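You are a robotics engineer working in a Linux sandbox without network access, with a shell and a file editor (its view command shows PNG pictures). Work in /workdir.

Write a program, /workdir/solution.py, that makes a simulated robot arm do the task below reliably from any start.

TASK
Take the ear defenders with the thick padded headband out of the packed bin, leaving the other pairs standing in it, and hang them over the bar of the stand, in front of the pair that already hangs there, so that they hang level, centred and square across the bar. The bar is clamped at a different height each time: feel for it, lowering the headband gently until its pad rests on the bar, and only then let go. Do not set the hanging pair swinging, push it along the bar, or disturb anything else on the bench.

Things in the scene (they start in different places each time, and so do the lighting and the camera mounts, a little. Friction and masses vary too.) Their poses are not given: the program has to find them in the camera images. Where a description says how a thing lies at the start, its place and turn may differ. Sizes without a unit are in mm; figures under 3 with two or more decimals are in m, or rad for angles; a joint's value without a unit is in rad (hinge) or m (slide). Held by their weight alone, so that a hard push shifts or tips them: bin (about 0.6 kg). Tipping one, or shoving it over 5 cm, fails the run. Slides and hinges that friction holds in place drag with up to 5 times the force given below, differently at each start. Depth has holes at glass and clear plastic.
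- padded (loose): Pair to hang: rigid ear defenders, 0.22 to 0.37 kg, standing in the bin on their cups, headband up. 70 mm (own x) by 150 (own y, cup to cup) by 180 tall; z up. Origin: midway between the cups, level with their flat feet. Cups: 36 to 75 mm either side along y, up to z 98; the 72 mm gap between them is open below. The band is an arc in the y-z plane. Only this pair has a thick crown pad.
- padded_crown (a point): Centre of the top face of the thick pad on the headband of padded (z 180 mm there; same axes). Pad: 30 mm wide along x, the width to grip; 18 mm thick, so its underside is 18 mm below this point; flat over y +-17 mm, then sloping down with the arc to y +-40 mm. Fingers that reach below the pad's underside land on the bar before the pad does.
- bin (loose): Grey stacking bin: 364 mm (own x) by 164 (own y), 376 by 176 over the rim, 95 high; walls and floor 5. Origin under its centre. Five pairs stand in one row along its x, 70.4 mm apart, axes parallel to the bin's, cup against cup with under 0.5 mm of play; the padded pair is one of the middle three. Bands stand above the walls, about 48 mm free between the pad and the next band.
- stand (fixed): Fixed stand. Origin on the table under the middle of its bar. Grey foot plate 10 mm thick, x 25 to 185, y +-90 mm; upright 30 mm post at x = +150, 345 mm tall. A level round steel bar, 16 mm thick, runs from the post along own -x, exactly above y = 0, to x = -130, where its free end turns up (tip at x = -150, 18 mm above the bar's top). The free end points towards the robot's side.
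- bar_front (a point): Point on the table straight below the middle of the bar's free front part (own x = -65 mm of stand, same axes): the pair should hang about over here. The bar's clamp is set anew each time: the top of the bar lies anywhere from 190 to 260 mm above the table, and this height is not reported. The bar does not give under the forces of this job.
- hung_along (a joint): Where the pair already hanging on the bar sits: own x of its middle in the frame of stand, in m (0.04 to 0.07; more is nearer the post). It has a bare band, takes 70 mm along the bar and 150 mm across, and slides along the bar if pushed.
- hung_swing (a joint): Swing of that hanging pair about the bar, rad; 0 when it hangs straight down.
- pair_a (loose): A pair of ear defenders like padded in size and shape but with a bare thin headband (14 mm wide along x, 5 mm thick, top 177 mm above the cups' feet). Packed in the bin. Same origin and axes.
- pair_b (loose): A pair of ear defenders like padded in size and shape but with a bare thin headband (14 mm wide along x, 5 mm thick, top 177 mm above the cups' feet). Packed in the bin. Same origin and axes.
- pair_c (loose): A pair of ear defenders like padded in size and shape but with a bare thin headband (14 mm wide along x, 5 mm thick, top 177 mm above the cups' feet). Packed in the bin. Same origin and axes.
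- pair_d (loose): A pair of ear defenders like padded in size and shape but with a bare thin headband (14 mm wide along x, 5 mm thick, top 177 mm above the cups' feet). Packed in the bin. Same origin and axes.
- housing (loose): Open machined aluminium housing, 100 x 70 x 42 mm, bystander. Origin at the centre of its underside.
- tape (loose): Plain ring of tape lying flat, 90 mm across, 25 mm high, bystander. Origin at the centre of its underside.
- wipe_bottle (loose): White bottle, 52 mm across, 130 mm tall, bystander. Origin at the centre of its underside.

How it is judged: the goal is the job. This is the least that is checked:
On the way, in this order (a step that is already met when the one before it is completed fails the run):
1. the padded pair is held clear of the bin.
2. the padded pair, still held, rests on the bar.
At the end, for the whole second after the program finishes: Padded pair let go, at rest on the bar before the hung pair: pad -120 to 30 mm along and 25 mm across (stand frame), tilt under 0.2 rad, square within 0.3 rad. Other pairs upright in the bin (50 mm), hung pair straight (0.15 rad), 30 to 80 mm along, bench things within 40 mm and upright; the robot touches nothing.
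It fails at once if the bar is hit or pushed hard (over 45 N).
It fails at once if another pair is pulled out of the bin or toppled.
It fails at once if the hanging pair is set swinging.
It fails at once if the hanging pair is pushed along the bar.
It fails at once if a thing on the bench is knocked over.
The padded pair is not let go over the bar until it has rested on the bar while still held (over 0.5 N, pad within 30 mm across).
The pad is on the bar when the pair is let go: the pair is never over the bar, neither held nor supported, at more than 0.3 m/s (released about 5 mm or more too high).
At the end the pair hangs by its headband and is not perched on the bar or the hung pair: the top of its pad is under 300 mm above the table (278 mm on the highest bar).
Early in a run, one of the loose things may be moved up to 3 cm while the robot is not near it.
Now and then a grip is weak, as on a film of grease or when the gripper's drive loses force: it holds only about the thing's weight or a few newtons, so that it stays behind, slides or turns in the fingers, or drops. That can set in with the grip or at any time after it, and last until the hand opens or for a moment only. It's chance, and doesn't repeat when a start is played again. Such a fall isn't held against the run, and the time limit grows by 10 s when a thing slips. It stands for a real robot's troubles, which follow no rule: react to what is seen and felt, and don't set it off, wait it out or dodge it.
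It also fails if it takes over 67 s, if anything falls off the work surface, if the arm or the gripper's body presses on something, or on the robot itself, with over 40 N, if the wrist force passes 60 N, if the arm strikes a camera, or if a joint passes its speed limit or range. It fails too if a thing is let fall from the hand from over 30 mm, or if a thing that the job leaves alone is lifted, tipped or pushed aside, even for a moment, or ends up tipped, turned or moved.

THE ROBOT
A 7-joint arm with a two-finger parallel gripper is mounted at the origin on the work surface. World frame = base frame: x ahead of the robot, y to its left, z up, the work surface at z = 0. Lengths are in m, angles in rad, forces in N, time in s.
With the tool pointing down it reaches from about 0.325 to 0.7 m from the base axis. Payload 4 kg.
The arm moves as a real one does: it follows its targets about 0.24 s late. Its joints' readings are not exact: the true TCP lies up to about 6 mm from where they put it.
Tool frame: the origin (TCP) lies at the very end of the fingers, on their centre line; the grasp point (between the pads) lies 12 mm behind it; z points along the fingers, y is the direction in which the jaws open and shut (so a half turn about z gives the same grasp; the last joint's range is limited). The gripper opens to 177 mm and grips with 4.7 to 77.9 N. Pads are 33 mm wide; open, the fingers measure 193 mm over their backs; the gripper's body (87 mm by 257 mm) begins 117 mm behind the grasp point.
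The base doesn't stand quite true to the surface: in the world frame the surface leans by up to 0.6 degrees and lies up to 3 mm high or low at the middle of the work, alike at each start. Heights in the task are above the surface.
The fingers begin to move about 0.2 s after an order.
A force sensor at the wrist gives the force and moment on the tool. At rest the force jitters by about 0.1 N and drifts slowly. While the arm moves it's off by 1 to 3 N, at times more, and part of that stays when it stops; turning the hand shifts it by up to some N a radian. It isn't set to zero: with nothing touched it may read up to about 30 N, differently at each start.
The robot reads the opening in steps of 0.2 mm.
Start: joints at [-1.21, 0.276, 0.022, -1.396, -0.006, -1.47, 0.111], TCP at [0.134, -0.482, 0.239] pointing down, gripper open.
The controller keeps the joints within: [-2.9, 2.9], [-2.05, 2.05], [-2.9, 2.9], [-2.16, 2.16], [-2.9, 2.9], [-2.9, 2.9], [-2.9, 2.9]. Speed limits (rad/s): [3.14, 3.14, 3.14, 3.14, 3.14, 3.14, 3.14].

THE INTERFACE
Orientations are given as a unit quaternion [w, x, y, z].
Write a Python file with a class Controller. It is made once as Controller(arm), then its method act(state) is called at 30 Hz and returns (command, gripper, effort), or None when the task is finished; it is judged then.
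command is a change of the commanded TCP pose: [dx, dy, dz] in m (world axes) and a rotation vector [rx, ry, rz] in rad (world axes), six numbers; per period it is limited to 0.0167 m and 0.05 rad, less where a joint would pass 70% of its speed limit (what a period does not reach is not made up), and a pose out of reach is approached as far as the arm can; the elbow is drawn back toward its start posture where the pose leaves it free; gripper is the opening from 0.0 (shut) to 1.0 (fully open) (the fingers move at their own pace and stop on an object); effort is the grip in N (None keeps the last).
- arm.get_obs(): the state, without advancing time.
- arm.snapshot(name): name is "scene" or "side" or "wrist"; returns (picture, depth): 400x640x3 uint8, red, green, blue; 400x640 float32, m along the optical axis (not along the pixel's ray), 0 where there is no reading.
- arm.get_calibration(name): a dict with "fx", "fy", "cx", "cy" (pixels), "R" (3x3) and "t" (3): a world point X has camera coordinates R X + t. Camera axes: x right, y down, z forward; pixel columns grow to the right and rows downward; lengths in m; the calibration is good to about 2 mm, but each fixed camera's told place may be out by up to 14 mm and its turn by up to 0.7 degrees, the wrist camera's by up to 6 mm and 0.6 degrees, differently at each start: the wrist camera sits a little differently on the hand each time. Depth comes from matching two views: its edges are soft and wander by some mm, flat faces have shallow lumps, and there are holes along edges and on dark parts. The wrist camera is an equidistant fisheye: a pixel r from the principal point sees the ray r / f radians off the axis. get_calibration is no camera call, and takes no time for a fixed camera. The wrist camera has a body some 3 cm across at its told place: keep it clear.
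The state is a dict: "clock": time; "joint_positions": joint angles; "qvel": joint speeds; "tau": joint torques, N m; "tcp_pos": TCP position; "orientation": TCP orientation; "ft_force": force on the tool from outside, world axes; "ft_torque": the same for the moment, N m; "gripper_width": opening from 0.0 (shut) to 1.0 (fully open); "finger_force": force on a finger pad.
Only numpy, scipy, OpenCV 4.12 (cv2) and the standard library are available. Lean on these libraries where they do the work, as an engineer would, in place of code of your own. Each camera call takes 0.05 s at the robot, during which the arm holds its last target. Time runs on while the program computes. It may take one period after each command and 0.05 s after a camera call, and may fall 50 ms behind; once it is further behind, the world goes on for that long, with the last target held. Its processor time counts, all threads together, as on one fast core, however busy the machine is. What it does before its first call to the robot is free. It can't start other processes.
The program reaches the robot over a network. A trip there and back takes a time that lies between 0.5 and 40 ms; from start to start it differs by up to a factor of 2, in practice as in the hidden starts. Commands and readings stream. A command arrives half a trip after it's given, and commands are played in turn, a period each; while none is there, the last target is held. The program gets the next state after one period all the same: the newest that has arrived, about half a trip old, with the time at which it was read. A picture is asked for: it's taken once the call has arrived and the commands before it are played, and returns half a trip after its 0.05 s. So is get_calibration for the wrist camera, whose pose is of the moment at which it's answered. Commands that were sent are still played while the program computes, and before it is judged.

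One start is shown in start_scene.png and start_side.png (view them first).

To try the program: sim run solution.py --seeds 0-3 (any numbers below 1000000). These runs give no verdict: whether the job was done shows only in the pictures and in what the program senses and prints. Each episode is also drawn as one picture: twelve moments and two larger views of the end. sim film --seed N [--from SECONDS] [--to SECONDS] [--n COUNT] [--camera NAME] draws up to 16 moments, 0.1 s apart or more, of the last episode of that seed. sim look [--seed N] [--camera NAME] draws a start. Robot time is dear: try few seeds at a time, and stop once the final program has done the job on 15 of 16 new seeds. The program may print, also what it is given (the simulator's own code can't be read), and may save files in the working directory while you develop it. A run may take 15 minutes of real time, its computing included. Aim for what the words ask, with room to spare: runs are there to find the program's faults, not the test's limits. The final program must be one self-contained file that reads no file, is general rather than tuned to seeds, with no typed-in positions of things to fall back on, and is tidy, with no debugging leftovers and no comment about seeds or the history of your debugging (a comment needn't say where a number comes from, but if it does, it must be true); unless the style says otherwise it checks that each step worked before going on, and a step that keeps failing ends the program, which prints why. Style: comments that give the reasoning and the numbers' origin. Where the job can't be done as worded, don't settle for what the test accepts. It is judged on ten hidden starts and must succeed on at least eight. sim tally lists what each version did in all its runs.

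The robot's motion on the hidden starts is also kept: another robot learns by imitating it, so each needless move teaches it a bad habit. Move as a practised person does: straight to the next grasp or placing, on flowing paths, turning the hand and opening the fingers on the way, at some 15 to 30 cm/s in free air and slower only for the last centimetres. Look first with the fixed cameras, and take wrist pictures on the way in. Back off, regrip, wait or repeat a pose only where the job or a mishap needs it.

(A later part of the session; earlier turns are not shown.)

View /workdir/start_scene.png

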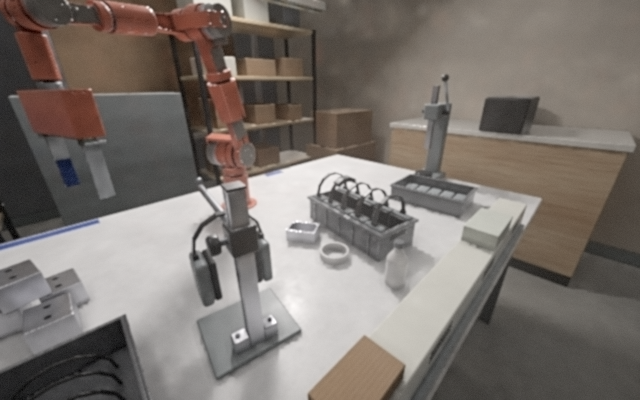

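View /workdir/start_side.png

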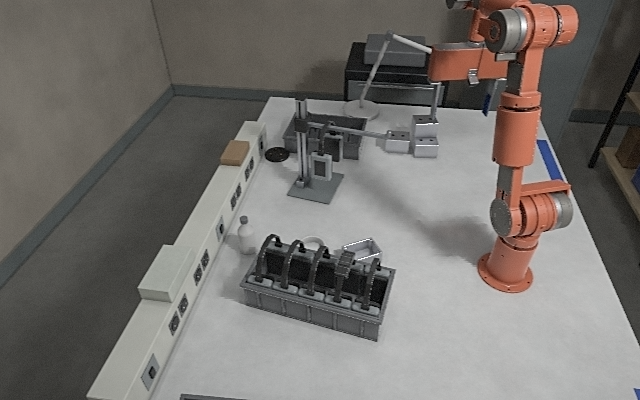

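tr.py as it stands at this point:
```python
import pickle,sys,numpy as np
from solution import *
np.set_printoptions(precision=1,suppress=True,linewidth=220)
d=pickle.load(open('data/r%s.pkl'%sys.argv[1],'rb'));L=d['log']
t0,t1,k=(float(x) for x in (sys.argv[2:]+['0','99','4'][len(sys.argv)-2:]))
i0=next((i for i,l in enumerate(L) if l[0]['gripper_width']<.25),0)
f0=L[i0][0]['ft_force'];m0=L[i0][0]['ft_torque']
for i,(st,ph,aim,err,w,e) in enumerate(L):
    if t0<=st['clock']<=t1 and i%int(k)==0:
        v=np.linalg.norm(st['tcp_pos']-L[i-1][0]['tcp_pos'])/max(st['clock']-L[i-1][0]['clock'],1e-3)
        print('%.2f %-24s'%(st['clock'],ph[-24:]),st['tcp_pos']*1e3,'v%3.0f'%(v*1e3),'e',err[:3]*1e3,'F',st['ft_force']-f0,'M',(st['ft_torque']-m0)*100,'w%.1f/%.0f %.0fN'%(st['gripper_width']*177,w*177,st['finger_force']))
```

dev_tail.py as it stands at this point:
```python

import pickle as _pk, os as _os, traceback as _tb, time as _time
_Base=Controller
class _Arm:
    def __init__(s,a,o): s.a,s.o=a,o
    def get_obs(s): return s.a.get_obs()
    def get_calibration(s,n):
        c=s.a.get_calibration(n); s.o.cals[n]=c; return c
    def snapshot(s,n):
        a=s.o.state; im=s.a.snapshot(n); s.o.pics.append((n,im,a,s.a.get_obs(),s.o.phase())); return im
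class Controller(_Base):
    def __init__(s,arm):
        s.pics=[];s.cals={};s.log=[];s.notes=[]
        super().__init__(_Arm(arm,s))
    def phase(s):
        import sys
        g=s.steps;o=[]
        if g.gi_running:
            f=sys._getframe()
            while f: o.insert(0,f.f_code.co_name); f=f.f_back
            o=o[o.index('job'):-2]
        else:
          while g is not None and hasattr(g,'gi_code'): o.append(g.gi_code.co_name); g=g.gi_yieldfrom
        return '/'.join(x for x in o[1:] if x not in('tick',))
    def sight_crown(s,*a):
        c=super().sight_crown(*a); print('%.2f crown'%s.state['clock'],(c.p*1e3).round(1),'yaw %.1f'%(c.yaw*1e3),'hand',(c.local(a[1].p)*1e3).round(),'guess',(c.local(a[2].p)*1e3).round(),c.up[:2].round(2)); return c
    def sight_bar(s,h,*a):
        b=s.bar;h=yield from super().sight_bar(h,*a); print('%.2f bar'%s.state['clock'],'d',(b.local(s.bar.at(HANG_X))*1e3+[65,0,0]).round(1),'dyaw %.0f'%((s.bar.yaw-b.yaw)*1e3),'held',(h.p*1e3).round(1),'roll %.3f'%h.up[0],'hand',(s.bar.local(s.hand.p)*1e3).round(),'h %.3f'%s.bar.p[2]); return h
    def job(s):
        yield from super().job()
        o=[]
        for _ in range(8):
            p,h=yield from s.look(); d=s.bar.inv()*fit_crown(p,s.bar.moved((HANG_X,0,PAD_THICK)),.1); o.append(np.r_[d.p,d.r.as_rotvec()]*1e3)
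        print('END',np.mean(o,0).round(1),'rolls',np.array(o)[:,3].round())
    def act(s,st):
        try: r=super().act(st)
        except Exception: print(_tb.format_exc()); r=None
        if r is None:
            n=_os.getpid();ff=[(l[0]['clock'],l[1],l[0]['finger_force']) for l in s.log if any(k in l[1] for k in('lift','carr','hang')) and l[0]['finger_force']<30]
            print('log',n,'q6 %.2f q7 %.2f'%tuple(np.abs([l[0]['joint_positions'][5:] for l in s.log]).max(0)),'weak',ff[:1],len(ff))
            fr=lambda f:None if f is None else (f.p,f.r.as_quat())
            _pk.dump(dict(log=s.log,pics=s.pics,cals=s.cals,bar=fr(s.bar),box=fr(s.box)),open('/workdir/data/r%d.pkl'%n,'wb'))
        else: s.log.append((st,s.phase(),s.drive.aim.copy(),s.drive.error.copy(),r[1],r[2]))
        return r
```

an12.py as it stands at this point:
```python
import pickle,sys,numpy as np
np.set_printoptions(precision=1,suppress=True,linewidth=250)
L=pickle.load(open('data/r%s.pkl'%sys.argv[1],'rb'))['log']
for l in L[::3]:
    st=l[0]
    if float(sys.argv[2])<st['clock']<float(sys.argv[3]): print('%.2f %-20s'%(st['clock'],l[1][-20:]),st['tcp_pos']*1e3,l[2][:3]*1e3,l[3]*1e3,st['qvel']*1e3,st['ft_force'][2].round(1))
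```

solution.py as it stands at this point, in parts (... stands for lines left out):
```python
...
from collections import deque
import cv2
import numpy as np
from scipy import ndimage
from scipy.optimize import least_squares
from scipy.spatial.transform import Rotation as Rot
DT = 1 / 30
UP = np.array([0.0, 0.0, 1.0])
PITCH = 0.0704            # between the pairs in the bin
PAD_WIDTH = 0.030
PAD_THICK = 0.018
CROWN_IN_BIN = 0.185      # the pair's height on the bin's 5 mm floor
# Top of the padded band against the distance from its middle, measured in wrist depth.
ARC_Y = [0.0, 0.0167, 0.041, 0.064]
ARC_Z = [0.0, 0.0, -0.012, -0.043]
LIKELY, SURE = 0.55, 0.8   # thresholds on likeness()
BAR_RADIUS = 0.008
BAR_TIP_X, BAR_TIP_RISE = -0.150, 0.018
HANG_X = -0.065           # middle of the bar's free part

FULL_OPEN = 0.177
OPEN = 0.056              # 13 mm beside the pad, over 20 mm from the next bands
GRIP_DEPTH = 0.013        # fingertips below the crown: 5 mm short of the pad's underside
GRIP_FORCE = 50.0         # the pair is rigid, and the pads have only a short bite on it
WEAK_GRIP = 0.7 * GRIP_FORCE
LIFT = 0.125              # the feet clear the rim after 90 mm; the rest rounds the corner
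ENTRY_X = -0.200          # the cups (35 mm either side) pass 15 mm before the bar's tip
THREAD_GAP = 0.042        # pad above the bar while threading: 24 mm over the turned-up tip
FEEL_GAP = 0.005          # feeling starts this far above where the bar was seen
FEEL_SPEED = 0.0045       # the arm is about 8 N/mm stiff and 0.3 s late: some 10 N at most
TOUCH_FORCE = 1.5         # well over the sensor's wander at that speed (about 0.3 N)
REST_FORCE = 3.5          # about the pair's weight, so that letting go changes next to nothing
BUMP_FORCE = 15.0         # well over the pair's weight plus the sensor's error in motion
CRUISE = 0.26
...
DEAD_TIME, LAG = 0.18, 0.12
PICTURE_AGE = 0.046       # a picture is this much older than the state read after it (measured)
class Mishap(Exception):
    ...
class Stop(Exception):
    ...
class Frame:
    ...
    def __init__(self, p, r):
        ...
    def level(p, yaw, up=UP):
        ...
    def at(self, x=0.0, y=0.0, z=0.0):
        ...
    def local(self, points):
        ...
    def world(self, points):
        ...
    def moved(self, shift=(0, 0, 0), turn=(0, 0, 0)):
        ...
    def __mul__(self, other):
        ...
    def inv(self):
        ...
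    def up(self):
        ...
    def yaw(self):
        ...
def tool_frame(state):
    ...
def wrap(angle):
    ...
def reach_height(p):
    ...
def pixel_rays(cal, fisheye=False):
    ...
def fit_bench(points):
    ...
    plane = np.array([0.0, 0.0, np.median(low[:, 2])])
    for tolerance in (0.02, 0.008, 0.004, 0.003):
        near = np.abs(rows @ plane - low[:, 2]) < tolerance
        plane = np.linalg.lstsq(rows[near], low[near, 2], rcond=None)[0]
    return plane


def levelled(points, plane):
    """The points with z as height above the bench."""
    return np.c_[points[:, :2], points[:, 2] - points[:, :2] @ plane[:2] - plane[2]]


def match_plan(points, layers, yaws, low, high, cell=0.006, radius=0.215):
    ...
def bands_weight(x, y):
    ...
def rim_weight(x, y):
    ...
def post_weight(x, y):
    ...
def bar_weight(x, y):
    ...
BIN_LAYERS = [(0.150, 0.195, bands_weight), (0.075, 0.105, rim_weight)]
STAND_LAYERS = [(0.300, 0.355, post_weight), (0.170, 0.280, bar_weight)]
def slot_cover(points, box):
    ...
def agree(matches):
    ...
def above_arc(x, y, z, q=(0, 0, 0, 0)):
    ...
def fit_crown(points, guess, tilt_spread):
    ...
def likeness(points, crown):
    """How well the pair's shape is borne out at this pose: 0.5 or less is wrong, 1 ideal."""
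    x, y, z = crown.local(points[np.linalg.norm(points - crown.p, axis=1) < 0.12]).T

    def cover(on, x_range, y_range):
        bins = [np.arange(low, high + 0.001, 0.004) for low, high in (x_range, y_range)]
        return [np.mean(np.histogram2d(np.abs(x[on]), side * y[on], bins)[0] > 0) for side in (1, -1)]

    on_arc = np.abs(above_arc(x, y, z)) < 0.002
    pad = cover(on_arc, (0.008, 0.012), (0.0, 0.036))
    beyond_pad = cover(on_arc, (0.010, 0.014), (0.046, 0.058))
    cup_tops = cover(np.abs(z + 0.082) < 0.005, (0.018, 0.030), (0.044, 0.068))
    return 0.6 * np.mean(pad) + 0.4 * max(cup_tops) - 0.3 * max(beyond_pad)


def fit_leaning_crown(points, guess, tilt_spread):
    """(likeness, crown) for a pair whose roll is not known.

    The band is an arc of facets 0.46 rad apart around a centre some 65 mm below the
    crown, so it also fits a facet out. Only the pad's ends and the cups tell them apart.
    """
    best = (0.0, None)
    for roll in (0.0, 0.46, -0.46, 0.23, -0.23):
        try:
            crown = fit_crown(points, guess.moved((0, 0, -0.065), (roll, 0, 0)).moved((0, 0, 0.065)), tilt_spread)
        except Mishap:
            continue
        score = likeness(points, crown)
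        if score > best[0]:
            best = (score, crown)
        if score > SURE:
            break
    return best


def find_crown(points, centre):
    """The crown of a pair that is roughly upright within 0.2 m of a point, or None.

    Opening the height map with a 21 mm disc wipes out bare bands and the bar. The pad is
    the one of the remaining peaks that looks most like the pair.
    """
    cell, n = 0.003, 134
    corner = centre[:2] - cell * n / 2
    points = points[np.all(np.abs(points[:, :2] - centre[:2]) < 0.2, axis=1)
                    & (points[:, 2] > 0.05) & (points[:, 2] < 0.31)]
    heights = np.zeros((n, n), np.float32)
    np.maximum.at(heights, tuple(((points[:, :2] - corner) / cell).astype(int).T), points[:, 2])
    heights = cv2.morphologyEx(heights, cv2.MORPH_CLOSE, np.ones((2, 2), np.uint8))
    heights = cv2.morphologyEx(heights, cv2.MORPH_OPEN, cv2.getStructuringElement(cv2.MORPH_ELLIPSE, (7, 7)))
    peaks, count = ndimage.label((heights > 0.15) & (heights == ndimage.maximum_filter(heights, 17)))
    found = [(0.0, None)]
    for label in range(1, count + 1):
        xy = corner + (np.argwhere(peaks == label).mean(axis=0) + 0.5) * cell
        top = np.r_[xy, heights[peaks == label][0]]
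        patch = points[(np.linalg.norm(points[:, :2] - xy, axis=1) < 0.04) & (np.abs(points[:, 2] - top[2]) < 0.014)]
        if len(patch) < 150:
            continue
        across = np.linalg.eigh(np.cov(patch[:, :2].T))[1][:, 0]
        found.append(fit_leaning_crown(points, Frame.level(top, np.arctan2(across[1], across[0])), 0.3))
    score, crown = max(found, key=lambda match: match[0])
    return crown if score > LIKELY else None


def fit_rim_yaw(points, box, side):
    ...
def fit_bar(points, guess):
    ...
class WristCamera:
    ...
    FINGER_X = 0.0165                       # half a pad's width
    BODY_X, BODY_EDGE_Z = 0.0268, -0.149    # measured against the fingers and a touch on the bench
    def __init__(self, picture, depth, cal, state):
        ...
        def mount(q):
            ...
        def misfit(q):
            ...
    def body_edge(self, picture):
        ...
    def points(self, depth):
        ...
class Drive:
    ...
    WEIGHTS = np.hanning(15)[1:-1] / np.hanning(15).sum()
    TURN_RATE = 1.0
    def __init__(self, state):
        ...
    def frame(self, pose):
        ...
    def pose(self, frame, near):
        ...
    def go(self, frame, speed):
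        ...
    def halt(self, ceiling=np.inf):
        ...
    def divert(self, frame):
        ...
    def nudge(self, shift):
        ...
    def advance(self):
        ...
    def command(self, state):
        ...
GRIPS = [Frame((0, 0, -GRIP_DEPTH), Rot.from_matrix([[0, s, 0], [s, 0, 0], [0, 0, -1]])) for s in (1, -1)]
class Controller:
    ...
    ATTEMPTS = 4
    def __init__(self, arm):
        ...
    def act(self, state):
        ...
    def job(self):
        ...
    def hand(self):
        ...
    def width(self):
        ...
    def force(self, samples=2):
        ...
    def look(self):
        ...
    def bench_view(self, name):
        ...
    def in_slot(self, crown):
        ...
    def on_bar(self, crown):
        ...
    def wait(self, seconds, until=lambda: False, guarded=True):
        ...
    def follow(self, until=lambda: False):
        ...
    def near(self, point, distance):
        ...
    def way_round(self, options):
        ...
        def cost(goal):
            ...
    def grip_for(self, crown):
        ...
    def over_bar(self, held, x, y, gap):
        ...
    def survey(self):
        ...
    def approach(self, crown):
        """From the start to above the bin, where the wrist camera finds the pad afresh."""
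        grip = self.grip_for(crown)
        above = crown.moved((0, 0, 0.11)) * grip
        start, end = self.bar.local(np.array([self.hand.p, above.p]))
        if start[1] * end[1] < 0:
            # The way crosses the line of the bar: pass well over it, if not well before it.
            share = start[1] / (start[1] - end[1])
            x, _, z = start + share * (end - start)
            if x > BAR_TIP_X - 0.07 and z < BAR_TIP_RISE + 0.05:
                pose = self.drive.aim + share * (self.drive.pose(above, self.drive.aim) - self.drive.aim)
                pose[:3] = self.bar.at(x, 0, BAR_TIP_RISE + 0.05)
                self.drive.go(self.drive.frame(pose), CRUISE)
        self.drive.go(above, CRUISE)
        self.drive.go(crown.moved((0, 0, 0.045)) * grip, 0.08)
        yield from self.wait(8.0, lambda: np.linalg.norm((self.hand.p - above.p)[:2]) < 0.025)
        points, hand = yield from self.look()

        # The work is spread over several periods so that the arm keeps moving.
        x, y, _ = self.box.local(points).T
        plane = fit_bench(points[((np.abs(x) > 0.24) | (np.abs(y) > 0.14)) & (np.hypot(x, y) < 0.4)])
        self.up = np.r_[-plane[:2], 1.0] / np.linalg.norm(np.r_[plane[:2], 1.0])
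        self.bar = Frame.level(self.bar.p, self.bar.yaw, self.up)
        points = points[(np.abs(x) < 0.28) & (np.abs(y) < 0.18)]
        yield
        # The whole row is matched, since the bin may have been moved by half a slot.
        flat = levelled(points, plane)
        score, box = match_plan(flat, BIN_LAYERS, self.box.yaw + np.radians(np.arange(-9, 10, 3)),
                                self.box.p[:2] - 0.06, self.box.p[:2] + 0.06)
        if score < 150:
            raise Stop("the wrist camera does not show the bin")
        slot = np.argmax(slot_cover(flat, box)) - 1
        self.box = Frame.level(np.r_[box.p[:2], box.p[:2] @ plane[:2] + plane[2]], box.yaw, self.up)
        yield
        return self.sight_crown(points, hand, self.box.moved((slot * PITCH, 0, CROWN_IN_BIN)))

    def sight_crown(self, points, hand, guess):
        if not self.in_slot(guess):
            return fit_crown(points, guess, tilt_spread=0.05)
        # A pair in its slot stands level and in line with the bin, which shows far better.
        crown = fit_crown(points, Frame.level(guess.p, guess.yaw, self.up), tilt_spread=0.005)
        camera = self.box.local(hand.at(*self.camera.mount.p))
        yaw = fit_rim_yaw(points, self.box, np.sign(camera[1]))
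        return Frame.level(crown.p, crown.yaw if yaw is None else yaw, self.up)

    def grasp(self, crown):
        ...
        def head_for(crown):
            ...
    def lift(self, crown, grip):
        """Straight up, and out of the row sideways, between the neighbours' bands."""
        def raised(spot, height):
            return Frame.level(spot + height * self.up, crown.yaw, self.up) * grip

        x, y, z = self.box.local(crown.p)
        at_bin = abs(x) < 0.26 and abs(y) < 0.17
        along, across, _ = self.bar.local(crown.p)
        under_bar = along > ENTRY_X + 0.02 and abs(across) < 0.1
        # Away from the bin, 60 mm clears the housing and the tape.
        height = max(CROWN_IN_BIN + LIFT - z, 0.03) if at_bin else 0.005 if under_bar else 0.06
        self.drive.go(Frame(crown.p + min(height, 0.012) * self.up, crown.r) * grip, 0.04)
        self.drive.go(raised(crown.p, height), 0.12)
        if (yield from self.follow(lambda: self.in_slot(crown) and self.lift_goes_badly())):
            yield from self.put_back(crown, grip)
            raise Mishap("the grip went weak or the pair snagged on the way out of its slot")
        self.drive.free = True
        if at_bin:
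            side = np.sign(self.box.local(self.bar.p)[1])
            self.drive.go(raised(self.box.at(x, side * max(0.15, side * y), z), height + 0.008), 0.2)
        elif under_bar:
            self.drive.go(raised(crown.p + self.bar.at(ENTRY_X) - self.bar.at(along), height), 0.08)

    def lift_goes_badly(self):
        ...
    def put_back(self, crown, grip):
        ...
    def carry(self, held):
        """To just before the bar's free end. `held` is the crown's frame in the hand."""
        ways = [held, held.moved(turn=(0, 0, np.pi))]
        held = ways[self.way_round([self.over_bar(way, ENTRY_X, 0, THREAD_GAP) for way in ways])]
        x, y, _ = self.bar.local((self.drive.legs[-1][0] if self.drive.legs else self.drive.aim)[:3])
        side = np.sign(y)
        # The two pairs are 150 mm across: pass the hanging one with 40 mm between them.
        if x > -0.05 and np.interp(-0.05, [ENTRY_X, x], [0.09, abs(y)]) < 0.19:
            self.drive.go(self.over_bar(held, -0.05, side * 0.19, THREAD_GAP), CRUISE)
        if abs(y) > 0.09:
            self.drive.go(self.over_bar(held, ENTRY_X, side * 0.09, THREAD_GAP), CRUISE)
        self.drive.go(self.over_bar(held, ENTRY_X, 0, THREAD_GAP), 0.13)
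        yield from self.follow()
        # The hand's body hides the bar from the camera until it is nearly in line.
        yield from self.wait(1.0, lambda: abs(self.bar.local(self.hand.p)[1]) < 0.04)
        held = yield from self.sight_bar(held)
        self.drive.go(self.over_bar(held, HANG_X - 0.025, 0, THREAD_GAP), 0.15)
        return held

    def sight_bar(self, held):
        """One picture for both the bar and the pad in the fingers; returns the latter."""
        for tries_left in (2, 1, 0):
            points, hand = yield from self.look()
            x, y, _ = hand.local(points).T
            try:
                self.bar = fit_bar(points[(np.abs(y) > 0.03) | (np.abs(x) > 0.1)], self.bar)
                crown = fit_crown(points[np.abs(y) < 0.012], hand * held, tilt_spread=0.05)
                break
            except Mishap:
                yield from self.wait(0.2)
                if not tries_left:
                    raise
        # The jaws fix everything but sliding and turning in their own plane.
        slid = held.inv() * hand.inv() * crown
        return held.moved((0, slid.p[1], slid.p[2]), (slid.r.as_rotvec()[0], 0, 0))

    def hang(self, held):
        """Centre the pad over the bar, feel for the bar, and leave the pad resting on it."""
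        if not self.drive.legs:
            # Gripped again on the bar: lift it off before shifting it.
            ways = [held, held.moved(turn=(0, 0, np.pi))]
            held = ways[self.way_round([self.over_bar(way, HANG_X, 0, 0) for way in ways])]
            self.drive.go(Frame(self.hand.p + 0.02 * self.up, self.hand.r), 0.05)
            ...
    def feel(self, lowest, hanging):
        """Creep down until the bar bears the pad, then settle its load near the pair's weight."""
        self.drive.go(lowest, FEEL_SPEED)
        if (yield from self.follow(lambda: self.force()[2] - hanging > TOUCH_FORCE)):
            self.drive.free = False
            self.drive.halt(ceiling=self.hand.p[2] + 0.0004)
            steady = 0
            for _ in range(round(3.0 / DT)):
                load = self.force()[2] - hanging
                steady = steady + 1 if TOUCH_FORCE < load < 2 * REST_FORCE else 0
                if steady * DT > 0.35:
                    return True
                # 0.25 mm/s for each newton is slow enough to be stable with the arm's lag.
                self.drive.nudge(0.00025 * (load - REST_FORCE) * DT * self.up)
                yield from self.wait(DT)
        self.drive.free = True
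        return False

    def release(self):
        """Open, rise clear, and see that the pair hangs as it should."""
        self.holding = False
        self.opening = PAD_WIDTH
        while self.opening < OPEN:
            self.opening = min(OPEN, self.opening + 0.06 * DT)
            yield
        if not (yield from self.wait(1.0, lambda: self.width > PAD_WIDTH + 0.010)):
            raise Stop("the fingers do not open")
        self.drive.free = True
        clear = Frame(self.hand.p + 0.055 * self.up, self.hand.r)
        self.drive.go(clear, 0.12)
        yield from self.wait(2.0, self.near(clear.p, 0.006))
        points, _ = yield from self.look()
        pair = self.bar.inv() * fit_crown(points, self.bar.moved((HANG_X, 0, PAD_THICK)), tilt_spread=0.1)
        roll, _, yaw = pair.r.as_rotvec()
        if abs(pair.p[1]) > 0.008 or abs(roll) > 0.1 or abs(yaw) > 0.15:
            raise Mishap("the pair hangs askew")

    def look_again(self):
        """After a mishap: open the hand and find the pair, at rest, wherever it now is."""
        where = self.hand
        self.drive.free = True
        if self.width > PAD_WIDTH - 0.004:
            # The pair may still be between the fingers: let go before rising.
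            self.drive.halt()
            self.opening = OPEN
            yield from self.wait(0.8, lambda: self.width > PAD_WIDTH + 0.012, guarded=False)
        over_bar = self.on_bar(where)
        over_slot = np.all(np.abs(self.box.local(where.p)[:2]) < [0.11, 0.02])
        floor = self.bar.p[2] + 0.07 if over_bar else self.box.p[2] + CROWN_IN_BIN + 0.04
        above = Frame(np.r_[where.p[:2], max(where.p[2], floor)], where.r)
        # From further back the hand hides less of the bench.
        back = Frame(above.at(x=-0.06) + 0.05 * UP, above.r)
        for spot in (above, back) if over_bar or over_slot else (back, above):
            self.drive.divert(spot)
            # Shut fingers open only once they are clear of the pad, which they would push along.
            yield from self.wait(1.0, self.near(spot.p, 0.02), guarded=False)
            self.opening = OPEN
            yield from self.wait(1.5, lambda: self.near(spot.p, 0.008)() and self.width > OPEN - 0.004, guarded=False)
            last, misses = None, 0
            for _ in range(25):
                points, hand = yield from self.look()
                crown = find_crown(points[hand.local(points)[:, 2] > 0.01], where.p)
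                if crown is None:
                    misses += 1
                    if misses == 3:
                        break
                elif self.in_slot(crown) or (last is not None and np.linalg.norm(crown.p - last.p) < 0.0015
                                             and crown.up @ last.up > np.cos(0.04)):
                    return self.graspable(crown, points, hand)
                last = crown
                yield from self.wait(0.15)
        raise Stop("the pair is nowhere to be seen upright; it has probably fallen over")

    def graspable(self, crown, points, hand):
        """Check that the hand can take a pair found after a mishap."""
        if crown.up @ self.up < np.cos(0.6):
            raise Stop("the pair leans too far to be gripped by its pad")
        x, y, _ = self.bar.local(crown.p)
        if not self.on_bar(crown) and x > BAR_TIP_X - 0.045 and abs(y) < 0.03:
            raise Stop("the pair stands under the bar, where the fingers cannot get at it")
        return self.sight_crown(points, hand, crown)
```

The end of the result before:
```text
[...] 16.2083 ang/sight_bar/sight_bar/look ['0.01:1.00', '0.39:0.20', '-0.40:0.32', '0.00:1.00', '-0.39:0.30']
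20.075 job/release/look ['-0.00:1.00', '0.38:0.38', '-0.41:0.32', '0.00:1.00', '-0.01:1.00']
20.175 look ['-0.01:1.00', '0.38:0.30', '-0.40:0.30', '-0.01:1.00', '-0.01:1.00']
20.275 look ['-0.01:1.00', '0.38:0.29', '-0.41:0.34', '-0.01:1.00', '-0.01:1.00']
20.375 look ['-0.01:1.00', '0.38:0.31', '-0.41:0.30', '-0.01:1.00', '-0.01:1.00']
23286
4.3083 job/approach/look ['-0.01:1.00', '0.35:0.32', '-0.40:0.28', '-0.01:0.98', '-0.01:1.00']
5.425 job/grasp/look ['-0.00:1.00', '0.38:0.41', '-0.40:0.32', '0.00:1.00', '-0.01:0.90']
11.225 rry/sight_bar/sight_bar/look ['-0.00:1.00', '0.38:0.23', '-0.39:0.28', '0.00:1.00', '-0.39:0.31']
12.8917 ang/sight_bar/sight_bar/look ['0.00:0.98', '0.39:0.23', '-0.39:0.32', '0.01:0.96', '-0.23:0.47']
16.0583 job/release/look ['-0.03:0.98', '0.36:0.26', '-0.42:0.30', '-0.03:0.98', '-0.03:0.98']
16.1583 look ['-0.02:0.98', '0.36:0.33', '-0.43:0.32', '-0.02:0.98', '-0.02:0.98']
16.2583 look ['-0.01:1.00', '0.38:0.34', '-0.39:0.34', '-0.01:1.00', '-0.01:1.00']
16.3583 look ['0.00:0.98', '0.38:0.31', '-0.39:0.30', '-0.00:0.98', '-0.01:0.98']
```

```bash
cd /workdir; python3 - <<'E'
s=open('solution.py').read()
def rep(a,b):
    global s
    assert s.count(a)==1,a
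    s=s.replace(a,b)
rep("LIKELY, SURE = 0.55, 0.8   # thresholds on likeness()\n","LIKELY, SURE = 0.65, 0.86  # likeness() gives about 0.9 to 1 in clear view, under 0.55 for a wrong fit\n")
rep('''"""How well the pair's shape is borne out at this pose: 0.5 or less is wrong, 1 ideal."""''','''"""How well the points bear out the pair's shape at this pose; 1 is ideal."""''')
rep("for roll in (0.0, 0.46, -0.46, 0.23, -0.23):","for roll in (0.0, 0.46, -0.46, 0.23, -0.23, 0.7, -0.7):")
rep('''    """(likeness, crown) for a pair whose roll is not known.''','''    """(likeness, crown) for a pair whose roll is not certain; (0, None) if nothing fits.''')
rep("        if score > best[0]:\n            best = (score, crown)","        if score > max(best[0], LIKELY):\n            best = (score, crown)")
rep('''    score, crown = max(found, key=lambda match: match[0])
    return crown if score > LIKELY else None
''','''    return max(found, key=lambda match: match[0])[1]
''')
rep('''def fit_leaning_crown(''','''def fit_leaning_crown(''')
rep('''def levelled(points, plane):''','''def normal(plane):
    return np.r_[-plane[:2], 1.0] / np.linalg.norm(np.r_[plane[:2], 1.0])


def levelled(points, plane):''')
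rep('''        self.up = np.r_[-plane[:2], 1.0] / np.linalg.norm(np.r_[plane[:2], 1.0])
''','''        self.up = normal(plane)
''')
rep('''        if not self.in_slot(guess):
            return fit_crown(points, guess, tilt_spread=0.05)
''','''        if not self.in_slot(guess):
            crown = fit_leaning_crown(points, guess, 0.1)[1]
            if crown is None:
                raise Mishap("the pad is not where it was expected")
            # On the bar it may swing, and level fingertips stay clear of the bar whatever its roll.
            return Frame.level(crown.p, crown.yaw, self.up) if self.on_bar(crown) else crown
''')
a=s.index("        for tries_left in (2, 1, 0):");b=s.index("        # The jaws fix everything")
s=s[:a]+'''        for tries_left in (2, 1, 0):
            points, hand = yield from self.look()
            x, y, _ = hand.local(points).T
            along, across, _ = self.bar.local(points).T
            try:
                # The joints' errors tilt the picture differently here than over the bin.
                bench = ((along < 0.0) | (np.abs(across) > 0.11)) & (np.hypot(x, y) < 0.35)
                bench &= np.abs(self.box.local(points)[:, 1]) > 0.1
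                level = Frame.level(self.bar.p, self.bar.yaw, normal(fit_bench(points[bench])))
                self.bar = fit_bar(points[(np.abs(y) > 0.03) | (np.abs(x) > 0.1)], level)
                yield
                # The fingers' faces beside the pad are left out; the cups show beyond them.
                pair = (np.abs(y) < 0.012) | (np.abs(y) < 0.04) & (hand.local(points)[:, 2] > 0.03)
                crown = fit_leaning_crown(points[pair], hand * held, 0.05)[1]
                if crown is None:
                    raise Mishap("the pad is not to be seen between the fingers")
                break
            except Mishap:
                yield from self.wait(0.2)
                if not tries_left:
                    raise
'''+s[b:]
rep('''        self.drive.go(Frame(crown.p + min(height, 0.012) * self.up, crown.r) * grip, 0.04)
        self.drive.go(raised(crown.p, height), 0.12)
''','''        for rise, speed in ((min(height, 0.012), 0.04), (height, 0.12)):
            self.drive.go(Frame(crown.p + rise * self.up, crown.r) * grip, speed)
''')
rep("np.cos(0.6):","np.cos(0.85):")
rep('''        yield from self.wait(1.0, lambda: abs(self.bar.local(self.hand.p)[1]) < 0.04)
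''','''        yield from self.wait(1.5, self.near(self.drive.aim[:3], 0.04))
''')
a=s.index("        yield from self.wait(2.0, self.near(clear.p, 0.006))");b=s.index("    def look_again")
s=s[:a]+'''        yield from self.wait(2.0, self.near(clear.p, 0.02))
        # Two pictures a quarter of a swing (0.2 s) apart show a swing whatever its phase.
        rolls = []
        for _ in range(2):
            points, _ = yield from self.look()
            crown = fit_leaning_crown(points, self.bar.moved((HANG_X, 0, PAD_THICK)), 0.1)[1]
            if crown is None:
                raise Mishap("the pair is not where it was hung")
            pair = self.bar.inv() * crown
            roll, _, yaw = pair.r.as_rotvec()
            rolls.append(roll)
            if abs(pair.p[1]) > 0.006 or abs(yaw) > 0.12 or np.linalg.norm(rolls) > 0.06:
                raise Mishap("the pair hangs askew or swings")
            yield from self.wait(0.1)

'''+s[b:]
rep('''                # 0.25 mm/s for each newton is slow enough to be stable with the arm's lag.
                self.drive.nudge(0.00025 * (load - REST_FORCE) * DT * self.up)
''','''                # Give way, or press on, at 0.2 mm/s for each newton outside a band around the
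                # weight: slow enough not to overshoot with the arm's lag.
                excess = load - np.clip(load, REST_FORCE - 0.5, REST_FORCE + 1.5)
                self.drive.nudge(0.0002 * excess * DT * self.up)
''')
open('solution.py','w').write(s)
t=open('dev_tail.py').read()
t=t.replace("for _ in range(8):","yield from s.wait(.3)\n        for _ in range(22):").replace(",'rolls',np.array(o)[:,3].round()","")
open('dev_tail.py','w').write(t)
E
cat > swing.py <<'E'
import pickle,sys,numpy as np
from solution import *
np.set_printoptions(precision=1,suppress=True,linewidth=220)
for n in sys.argv[1:]:
  d=pickle.load(open('data/r%s.pkl'%n,'rb'));P=[p for p in d['pics'] if p[4]=='look'];L=d['log'];bar=Frame(d['bar'][0],Rot.from_quat(d['bar'][1]))
  if not P: continue
  cam=WristCamera(*d['pics'][0][1],d['cals']['wrist'],d['pics'][0][3]);c=d['cals']['wrist'];h=tool_frame(P[-1][3])
  def px(w):
    C=cam.mount.local(h.local(w));r=np.hypot(C[0],C[1]);k=np.arctan2(r,C[2])/r;return np.array([c['cx']+c['fx']*k*C[0],c['cy']+c['fy']*k*C[1]])
  s=np.sign(bar.local(h.at(*cam.mount.p))[1]);a=px(bar.at(-.065,s*.075,-.066));g=(px(bar.at(-.065,s*.075+.00066,-.066+s*.00075))-a)[1]/10
  def track(a,wv=12):
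    u,v=a.round().astype(int);I=[cv2.GaussianBlur(p[1][0].mean(2).astype(np.float32),(0,0),1) for p in P];T=I[0][v-wv:v+wv,u-24:u+24];o=[]
    for im in I:
        M=np.float32([[1,0,6],[0,1,6]]);o.append(cv2.findTransformECC(T,im[v-wv-6:v+wv+6,u-30:u+30],M,cv2.MOTION_TRANSLATION)[1][1,2])
    return np.array(o)
  r=(track(a)-track(px(bar.at(.05,s*.075,-.066))))/g;t=np.array([p[3]['clock'] for p in P]);t-=t[0]
  best=min(((np.linalg.lstsq(np.c_[np.cos(w*t),np.sin(w*t),t*0+1,t*np.cos(w*t),t*np.sin(w*t)],r,rcond=None),w) for w in np.arange(6,11,.1)),key=lambda x:x[0][1][0]);k=best[0][0]
  i=max(i for i,l in enumerate(L) if 'feel' in l[1]);hh=tool_frame(L[i][0]);e=bar.local(hh.p)-bar.local(L[i][2][:3])
  j=min(i for i,l in enumerate(L) if l[1].endswith('feel/wait'));F=np.array([l[0]['ft_force'] for l in L]);F=bar.r.inv().apply(F-F[j-12:j-4].mean(0))
  print(n,'amp %.1f -> %.1f mrad w %.1f'%(np.hypot(*k[:2]),np.hypot(*(k[:2]+2*k[3:])),best[1]),'hand',bar.local(hh.p)*1e3,'tilt',bar.r.inv().apply(hh.up)[:2]*1e3,'aim',bar.local(L[j-5][2][:3])[1]*1e3//.1/10,'F',F[j:i+16:2,2],F[i+6,1].round(1))
E
cat solution.py dev_tail.py > dev.py; sim run dev.py --seeds 30-35 | grep -v drawn | tee out.txt; python3 swing.py $(grep -o 'log [0-9]*' out.txt | cut -c5-)
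```

```text
seed 30: ran (20.62 s, 0.51 s of it while the program computed)
  peaks (forces smoothed over 0.04 s; joint_speed as a share of its limit): {'wrist_N': 3.31, 'joint_speed': 0.26}
  printed:
    3.94 crown [448.5 195.5 186. ] yaw 34.4 hand [ 0. -2. 90.] guess [ 5.  5. -0.] [0.01 0.01]
    4.84 crown [448.4 195.9 186.1] yaw 36.0 hand [ 2.  3. 23.] guess [ 0. -0. -0.] [0.01 0.01]
    9.78 bar d [-3.3  0.6 -2.1] dyaw -56 held [ -0.4   0.  -14.6] roll 0.005 hand [-201.   14.   50.] h 0.201
    11.47 bar d [1.  0.2 0.2] dyaw 2 held [ -0.7   0.  -14.5] roll -0.000 hand [-66.  -1.  23.] h 0.201
    the pair hangs on the bar
    END [-65.1  -0.7  18.1   8.5  -9.7  -2.2]
    log 14152 q6 1.63 q7 2.18 weak [] 0
seed 31: ran (19.72 s, 0.24 s of it while the program computed)
  peaks (forces smoothed over 0.04 s; joint_speed as a share of its limit): {'wrist_N': 7.17, 'joint_speed': 0.23}
  printed:
    2.51 crown [ 496.8 -233.7  182.4] yaw -12.5 hand [-17. -11.  95.] guess [1. 3. 0.] [ 0.01 -0.  ]
    3.48 crown [ 497.6 -233.4  182.5] yaw -12.2 hand [-2. -1. 22.] guess [-1. -0. -0.] [ 0.01 -0.  ]
    8.84 bar d [15.8  3.7  4. ] dyaw 8 held [  0.3   0.  -13.7] roll 0.007 hand [-218.  -24.   45.] h 0.249
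    10.68 bar d [ 1.  -0.7  0.5] dyaw 1 held [ -0.2   0.  -13.7] roll 0.002 hand [-65.   0.  24.] h 0.249
    the pair hangs on the bar
    END [-65.   -1.2  18.2  12.5   2.1   2.7]
    log 14153 q6 1.70 q7 2.50 weak [] 0
seed 32: ran (19.22 s, 0.23 s of it while the program computed)
  peaks (forces smoothed over 0.04 s; joint_speed as a share of its limit): {'wrist_N': 4.36, 'joint_speed': 0.25}
  printed:
    2.92 crown [493.7 -95.8 183.7] yaw -75.2 hand [-12.   1.  93.] guess [ 2. -0.  0.] [ 0.01 -0.  ]
    3.86 crown [493.2 -95.7 183.9] yaw -75.6 hand [-1.  2. 23.] guess [ 0. -0. -0.] [ 0.01 -0.  ]
    8.99 bar d [ 12.9 -11.5   4.7] dyaw 27 held [  0.5   0.  -10.6] roll -0.014 hand [-212.   -5.   43.] h 0.216
    10.82 bar d [ 0.7 -0.3  0.2] dyaw 4 held [ 0.1  0.  -9.7] roll -0.010 hand [-66.   0.  26.] h 0.216
    the pair hangs on the bar
    END [-65.4  -0.6  18.2   6.3   8.7  -4.4]
    log 14154 q6 1.69 q7 2.46 weak [] 0
seed 33: ran (19.14 s, 0.43 s of it while the program computed)
  peaks (forces smoothed over 0.04 s; joint_speed as a share of its limit): {'wrist_N': 7.64, 'joint_speed': 0.26}
  printed:
    2.23 crown [ 433.4 -323.5  180.5] yaw -99.0 hand [-15.  -9.  96.] guess [ 5.  4. -1.] [0.01 0.  ]
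    3.19 crown [ 434.  -323.   181.4] yaw -100.4 hand [-2. -1. 22.] guess [-0. -1. -1.] [0.01 0.  ]
    8.36 bar d [12.9  0.1  3.5] dyaw 12 held [ -0.2   0.  -13.8] roll 0.001 hand [-217.  -20.   45.] h 0.246
    10.16 bar d [-0.1 -0.3  0.6] dyaw -1 held [  0.2   0.  -13.7] roll 0.005 hand [-65.  -0.  23.] h 0.246
    the pair hangs on the bar
    END [-65.4  -0.4  18.1  -0.2   7.4  -2.6]
    log 14155 q6 1.65 q7 2.10 weak [] 0
seed 34: ran (19.77 s, 0.15 s of it while the program computed)
  peaks (forces smoothed over 0.04 s; joint_speed as a share of its limit): {'wrist_N': 3.3, 'joint_speed': 0.27}
  printed:
    3.95 crown [422.2 278.1 186.9] yaw 57.1 hand [-11. -10.  89.] guess [6. 3. 1.] [0.02 0.  ]
    4.83 crown [422.3 277.7 187.4] yaw 58.5 hand [-1.  2. 22.] guess [-0.  0. -0.] [0.02 0.  ]
    10.17 bar d [10.9 -0.6 -0.3] dyaw 15 held [ -0.7   0.  -15.2] roll 0.006 hand [-216.   17.   48.] h 0.233
    11.97 bar d [2.9 0.2 1.7] dyaw -0 held [ -0.8   0.  -15.1] roll 0.006 hand [-67.  -1.  21.] h 0.234
    the pair hangs on the bar
    END [-65.6  -0.5  18.1   1.9  -4.1   0.2]
    log 20010 q6 1.64 q7 2.33 weak [] 0
seed 35: ran (18.17 s, 0.12 s of it while the program computed)
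  peaks (forces smoothed over 0.04 s; joint_speed as a share of its limit): {'wrist_N': 3.9, 'joint_speed': 0.2}
  printed:
    2.78 crown [ 520.6 -178.7  183. ] yaw 173.6 hand [-18.  -7.  94.] guess [ 0. -1.  0.] [ 0.01 -0.  ]
    3.72 crown [ 521.  -178.8  183.1] yaw 176.5 hand [-2. -0. 24.] guess [-0.  0. -0.] [ 0.01 -0.  ]
    8.89 bar d [11.   0.9  4.2] dyaw -17 held [  0.4   0.  -12. ] roll -0.010 hand [-213.  -23.   44.] h 0.239
    10.69 bar d [ 1.4 -1.4  0.3] dyaw 6 held [  0.4   0.  -11.5] roll -0.009 hand [-67.  -0.  25.] h 0.239
    the pair hangs on the bar
    END [-64.7  -0.6  18.1  10.   -1.8   6.8]
    log 20493 q6 1.73 q7 2.19 weak [] 0
6 run
14152 amp 1.0 -> 1.1 mrad w 7.0 hand [-65.2  -0.7   3.5] tilt [-0.7  0.4] aim -0.8 F [ 1.1  1.6  1.2  0.7  0.3  0.1 -0.3 -0.5 -0.6 -0.7 -0.7 -0.8 -0.8 -0.8 -0.7 -0.7 -0.4 -0.2 -0.2  0.1  0.3  0.6  0.9  1.2  1.4  1.8  2.1  2.4  2.7  3.   3.3  2.6  1.8  1.9  1.9] 0.2
14153 amp 6.7 -> 2.6 mrad w 8.6 hand [-65.2  -0.4   4.5] tilt [-1.4 -2. ] aim -0.3 F [ 2.1  3.4  4.3  5.4  6.6  7.9  9.3 10.1 10.7 10.3 10.1  9.9  9.7  9.5  9.2  9.   8.8  8.6  8.5  8.1  7.3  6.5  5.9  5.   4.3  3.4  2.8  2.   1.5  1.   3.4  3.1  3.4  3.3] 0.5
14154 amp 7.6 -> 1.0 mrad w 6.0 hand [-65.2  -0.3   7.8] tilt [-0.8  9.5] aim 0.2 F [2.4 4.  4.6 5.4 6.2 7.3 7.7 7.6 7.8 7.6 7.3 7.1 6.6 6.  5.4 4.8 4.2 3.7 2.9 2.5 1.7 3.2 3.3 3.3 3.3] -0.2
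14155 amp 2.0 -> 1.5 mrad w 9.5 hand [-65.3   0.    4.8] tilt [-1.  -5.6] aim 0.1 F [ 2.4  3.8  4.9  6.3  7.7  9.4 10.4 10.6 10.4 10.3 10.1  9.7  9.5  9.3  9.   8.8  8.6  8.5  8.2  8.1  7.1  6.3  5.4  4.3  3.4  2.5  1.8  1.1  0.4  1.7  3.1  2.9  2.8] -0.3
20010 amp 0.9 -> 1.5 mrad w 6.0 hand [-65.   -0.9   3. ] tilt [ 0.3 -6.6] aim -1.0 F [1.8 2.9 3.  2.8 2.7 2.6 2.6 2.7 2.7 2.7 2.7 2.7 2.7] 0.0
20493 amp 3.5 -> 0.8 mrad w 6.0 hand [-65.1   0.4   6.5] tilt [0.5 9.3] aim 0.4 F [1.4 2.9 3.6 4.4 5.3 6.3 7.1 7.4 7.  3.1 3.  2.8 3. ] 0.2
```

```bash
cd /workdir; python3 tr.py 14154 4.9 9.3 3 | cut -c1-140; cat > an15.py <<'E'
import pickle,sys,numpy as np
for n in sys.argv[1:]:
    L=pickle.load(open('data/r%s.pkl'%n,'rb'))['log'];K=[l[0] for l in L if any(k in l[1] for k in('lift','carry','hang'))]
    print(n,'ff',np.percentile([k['finger_force'] for k in K],[0,10,50,100]).round(1),'w',np.unique(np.round([k['gripper_width']*177 for k in K],1),return_counts=True))
E
python3 an15.py 14152 14153 14154 14155 20010 20493 26570
```

```text
4.92 job/grasp/wait           [492.3 -95.8 170.6] v  5 e [-1.8 -1.3  2.4] F [0.  0.1 0.1] M [ 0.6 -0.8 -0.6] w33.2/0 0N
5.03 job/lift/follow/wait     [492.6 -95.8 170.4] v  3 e [-1.8 -1.3  2.4] F [1.4 0.1 2.1] M [ -3.7 -33.1   0.7] w29.7/0 50N
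5.12 job/lift/follow/wait     [492.5 -95.8 170.4] v  1 e [-1.8 -1.3  2.4] F [ 1.9 -0.1  3.1] M [ -3.4 -48.6   0.3] w29.7/0 50N
5.22 job/lift/follow/wait     [492.6 -95.8 170.4] v  1 e [-1.8 -1.3  2.4] F [ 1.4 -0.1  2.5] M [ -4.2 -30.2  -0.1] w29.7/0 49N
5.33 job/lift/follow/wait     [492.7 -95.8 170.4] v  1 e [-1.8 -1.3  2.4] F [ 0.8 -0.2  0. ] M [ -8.1 -11.1   1.1] w29.7/0 49N
5.42 job/lift/follow/wait     [492.1 -95.5 170.8] v 13 e [-1.8 -1.3  2.4] F [ 0.8  0.2 -3.7] M [ -2.4 -18.9  -1.5] w29.7/0 49N
5.53 job/lift/follow/wait     [492.  -95.5 173.1] v 26 e [-1.8 -1.3  2.4] F [ 0.2  0.2 -3.5] M [-1.5 -9.5 -0. ] w29.7/0 49N
5.62 job/lift/follow/wait     [492.2 -95.6 176.4] v 38 e [-1.8 -1.3  2.4] F [ 0.3 -0.1 -3.3] M [-2.3 -7.1  0.3] w29.7/0 49N
5.72 job/lift/follow/wait     [492.3 -95.6 181.8] v 67 e [-1.8 -1.3  2.4] F [ 0.5  0.1 -4.1] M [ 0.2 -7.7  1.3] w29.7/0 49N
5.83 job/lift/follow/wait     [492.6 -95.7 190.9] v100 e [-1.8 -1.3  2.4] F [ 0.6 -0.1 -3.4] M [ 0.1  0.4 -0. ] w29.7/0 49N
5.92 job/lift/follow/wait     [493.1 -95.8 201.9] v114 e [-1.8 -1.3  2.4] F [ 0.1 -0.3 -3.6] M [-0.8 -1.5 -0.3] w29.7/0 49N
6.03 job/lift/follow/wait     [493.5 -95.8 213.6] v118 e [-1.8 -1.3  2.4] F [-0.3  1.1 -3.6] M [ 0.1 -0.6 -0.6] w29.7/0 49N
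6.12 job/lift/follow/wait     [493.7 -95.8 225.5] v119 e [-1.8 -1.3  2.4] F [ 0.2 -0.  -2.9] M [-0.3 -0.7 -0.7] w29.7/0 49N
6.22 job/lift/follow/wait     [493.8 -95.9 237.4] v119 e [-1.8 -1.3  2.4] F [ 0.2  0.  -3.6] M [-0.6 -0.7 -1. ] w29.7/0 49N
6.33 job/carry/follow/wait    [493.9 -96.1 249.4] v120 e [-1.8 -1.3  2.4] F [ 0.3  0.6 -3.4] M [ 1.2  0.  -0.5] w29.7/0 49N
6.42 job/carry/follow/wait    [493.9 -96.4 261.4] v120 e [-1.8 -1.3  2.4] F [ 0.3 -0.1 -3.7] M [-0.6  0.1 -1.3] w29.7/0 49N
6.53 job/carry/follow/wait    [493.9 -96.5 272.9] v112 e [-1.8 -1.3  2.4] F [ 0.   0.3 -2.8] M [-2.2  0.1 -1. ] w29.7/0 49N
6.62 job/carry/follow/wait    [493.9 -95.3 282.7] v 91 e [-1.8 -1.3  2.4] F [ 0.4 -0.5 -2. ] M [-1.9 -0.8 -0.3] w29.7/0 49N
6.72 job/carry/follow/wait    [493.4 -90.2 289.8] v 99 e [-1.8 -1.3  2.4] F [-0.7 -2.2 -2.3] M [-29.6   1.2  -0.7] w29.7/0 49N
6.83 job/carry/follow/wait    [493.9 -74.4 293.8] v179 e [-1.9 -1.4  2.4] F [-0.  -0.4 -3.2] M [-13.6   9.5  -0.8] w29.7/0 49N
6.92 job/carry/follow/wait    [496.3 -54.7 296.2] v213 e [-1.9 -1.4  2.4] F [ 0.1 -0.8 -2.8] M [-8.2 -3.4  0.2] w29.7/0 49N
7.03 job/carry/follow/wait    [498.6 -32.9 297.9] v219 e [-1.9 -1.3  2.4] F [-0.5  2.1 -3.6] M [12.9 -1.9 -1. ] w29.7/0 49N
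7.12 job/carry/follow/wait    [500.4 -13.9 299.4] v192 e [-1.9 -1.3  2.4] F [ 0.7 -0.7 -4.1] M [ 1.1 -2.1 -0. ] w29.7/0 49N
7.22 job/carry/follow/wait    [501.5   5.8 301.1] v197 e [-1.9 -1.3  2.4] F [ 0.5  0.  -3.1] M [ 0.3 -1.5 -0.9] w29.7/0 49N
7.33 job/carry/follow/wait    [501.8  25.5 302.2] v199 e [-1.9 -1.3  2.4] F [ 0.2  0.1 -3.3] M [-1.5 -2.9  0.1] w29.7/0 49N
7.42 job/carry/follow/wait    [499.6  45.5 302.6] v202 e [-1.9 -1.2  2.4] F [ 0.8 -0.1 -2.5] M [ -0.2 -15.8   0. ] w29.7/0 49N
7.53 job/carry/follow/wait    [491.8  65.  301.2] v215 e [-1.9 -1.2  2.4] F [ 0.9 -0.2 -3.2] M [ 0.5 -6.4  0.6] w29.7/0 49N
7.62 job/carry/follow/wait    [480.2  84.3 298.5] v237 e [-1.9 -1.2  2.4] F [ 0.8 -0.3 -3.7] M [-1.9 -6.6 -0.9] w29.7/0 49N
7.72 job/carry/follow/wait    [466.  104.5 294.9] v254 e [-1.9 -1.2  2.4] F [ 0.7 -0.4 -3.3] M [-0.3 -2.4 -0.5] w29.7/0 49N
7.83 job/carry/follow/wait    [450.5 124.5 290.9] v256 e [-1.9 -1.2  2.4] F [ 0.8  0.5 -2.7] M [ 0.5  0.5 -0.5] w29.7/0 49N
7.92 job/carry/follow/wait    [434.6 144.3 286.7] v259 e [-1.9 -1.2  2.4] F [ 0.6  0.2 -3.3] M [ 0.2  0.7 -0.6] w29.7/0 49N
8.03 job/carry/follow/wait    [418.4 164.1 282.3] v260 e [-1.9 -1.2  2.4] F [ 0.4  0.4 -3.1] M [ 0.   0.1 -0.3] w29.7/0 49N
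8.12 job/carry/follow/wait    [402.1 183.9 277.9] v260 e [-1.9 -1.1  2.4] F [ 0.2  0.9 -3.1] M [-0.7 -0.2 -1.2] w29.7/0 49N
8.22 job/carry/follow/wait    [385.9 203.5 273.5] v257 e [-1.9 -1.1  2.4] F [ 0.1  0.7 -3.5] M [ 1.7  1.9 -0.4] w29.7/0 49N
8.32 job/carry/follow/wait    [370.6 222.2 269.5] v236 e [-1.9 -1.1  2.4] F [-0.4  0.7 -3.4] M [4.7 5.1 0.4] w29.7/0 49N
8.43 job/carry/follow/wait    [358.1 238.7 266.5] v196 e [-1.9 -1.1  2.4] F [-0.9  0.9 -3.5] M [-2.3 16.5  0.3] w29.7/0 49N
8.53 job/carry/follow/wait    [350.1 254.4 265.3] v168 e [-1.9 -1.1  2.4] F [-0.3  0.1 -2.9] M [ 5.8 -1.4  0.1] w29.7/0 49N
8.62 job/carry/follow/wait    [344.5 267.5 263.3] v134 e [-1.9 -1.1  2.5] F [-0.9 -0.8 -3.6] M [-8.4 23.8 -0.6] w29.7/0 49N
8.72 job/carry/wait           [343.9 280.7 262.4] v131 e [-1.9 -1.1  2.5] F [ 0.2  0.4 -3.1] M [ 0.4 -2.4 -0.4] w29.5/0 49N
8.82 job/carry/wait           [344.3 293.8 261.5] v133 e [-1.9 -1.   2.5] F [-0.1 -0.2 -2.8] M [-2.2 -0.   0.4] w29.5/0 49N
8.99 job/hang/wait            [345.1 315.6 260.6] v129 e [-1.9 -1.   2.5] F [ 0.6  0.5 -2.8] M [ 0.9 -0.7 -0.6] w29.5/0 49N
9.09 job/hang/wait            [344.8 325.2 260.2] v 73 e [-1.9 -1.   2.5] F [ 0.1  0.8 -3.3] M [ 6.7 -3.2 -1.3] w29.5/0 49N
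9.19 job/hang/wait            [343.7 331.3 260.1] v 57 e [-1.9 -1.   2.5] F [-0.3  0.8 -3.4] M [ 3.2  0.8 -0.7] w29.5/0 49N
9.29 job/hang/wait            [344.4 334.4 260.1] v 26 e [-1.9 -1.   2.5] F [-0.2  0.6 -2.9] M [ 4.1 10.2  0.1] w29.5/0 49N
14152 ff [50.  50.  50.  50.1] w (array([29.7]), array([264]))
14153 ff [50.  50.  50.  50.1] w (array([29.7]), array([281]))
14154 ff [49.  49.  49.  50.1] w (array([29.5, 29.7]), array([147, 109]))
14155 ff [50.  50.  50.  50.1] w (array([29.7]), array([270]))
20010 ff [36.2 49.9 49.9 49.9] w (array([29.7]), array([235]))
20493 ff [46.  46.  46.  50.1] w (array([29.7]), array([230]))
26570 ff [22.4 50.  50.  50.1] w (array([29.5, 29.7]), array([133,  98]))
```

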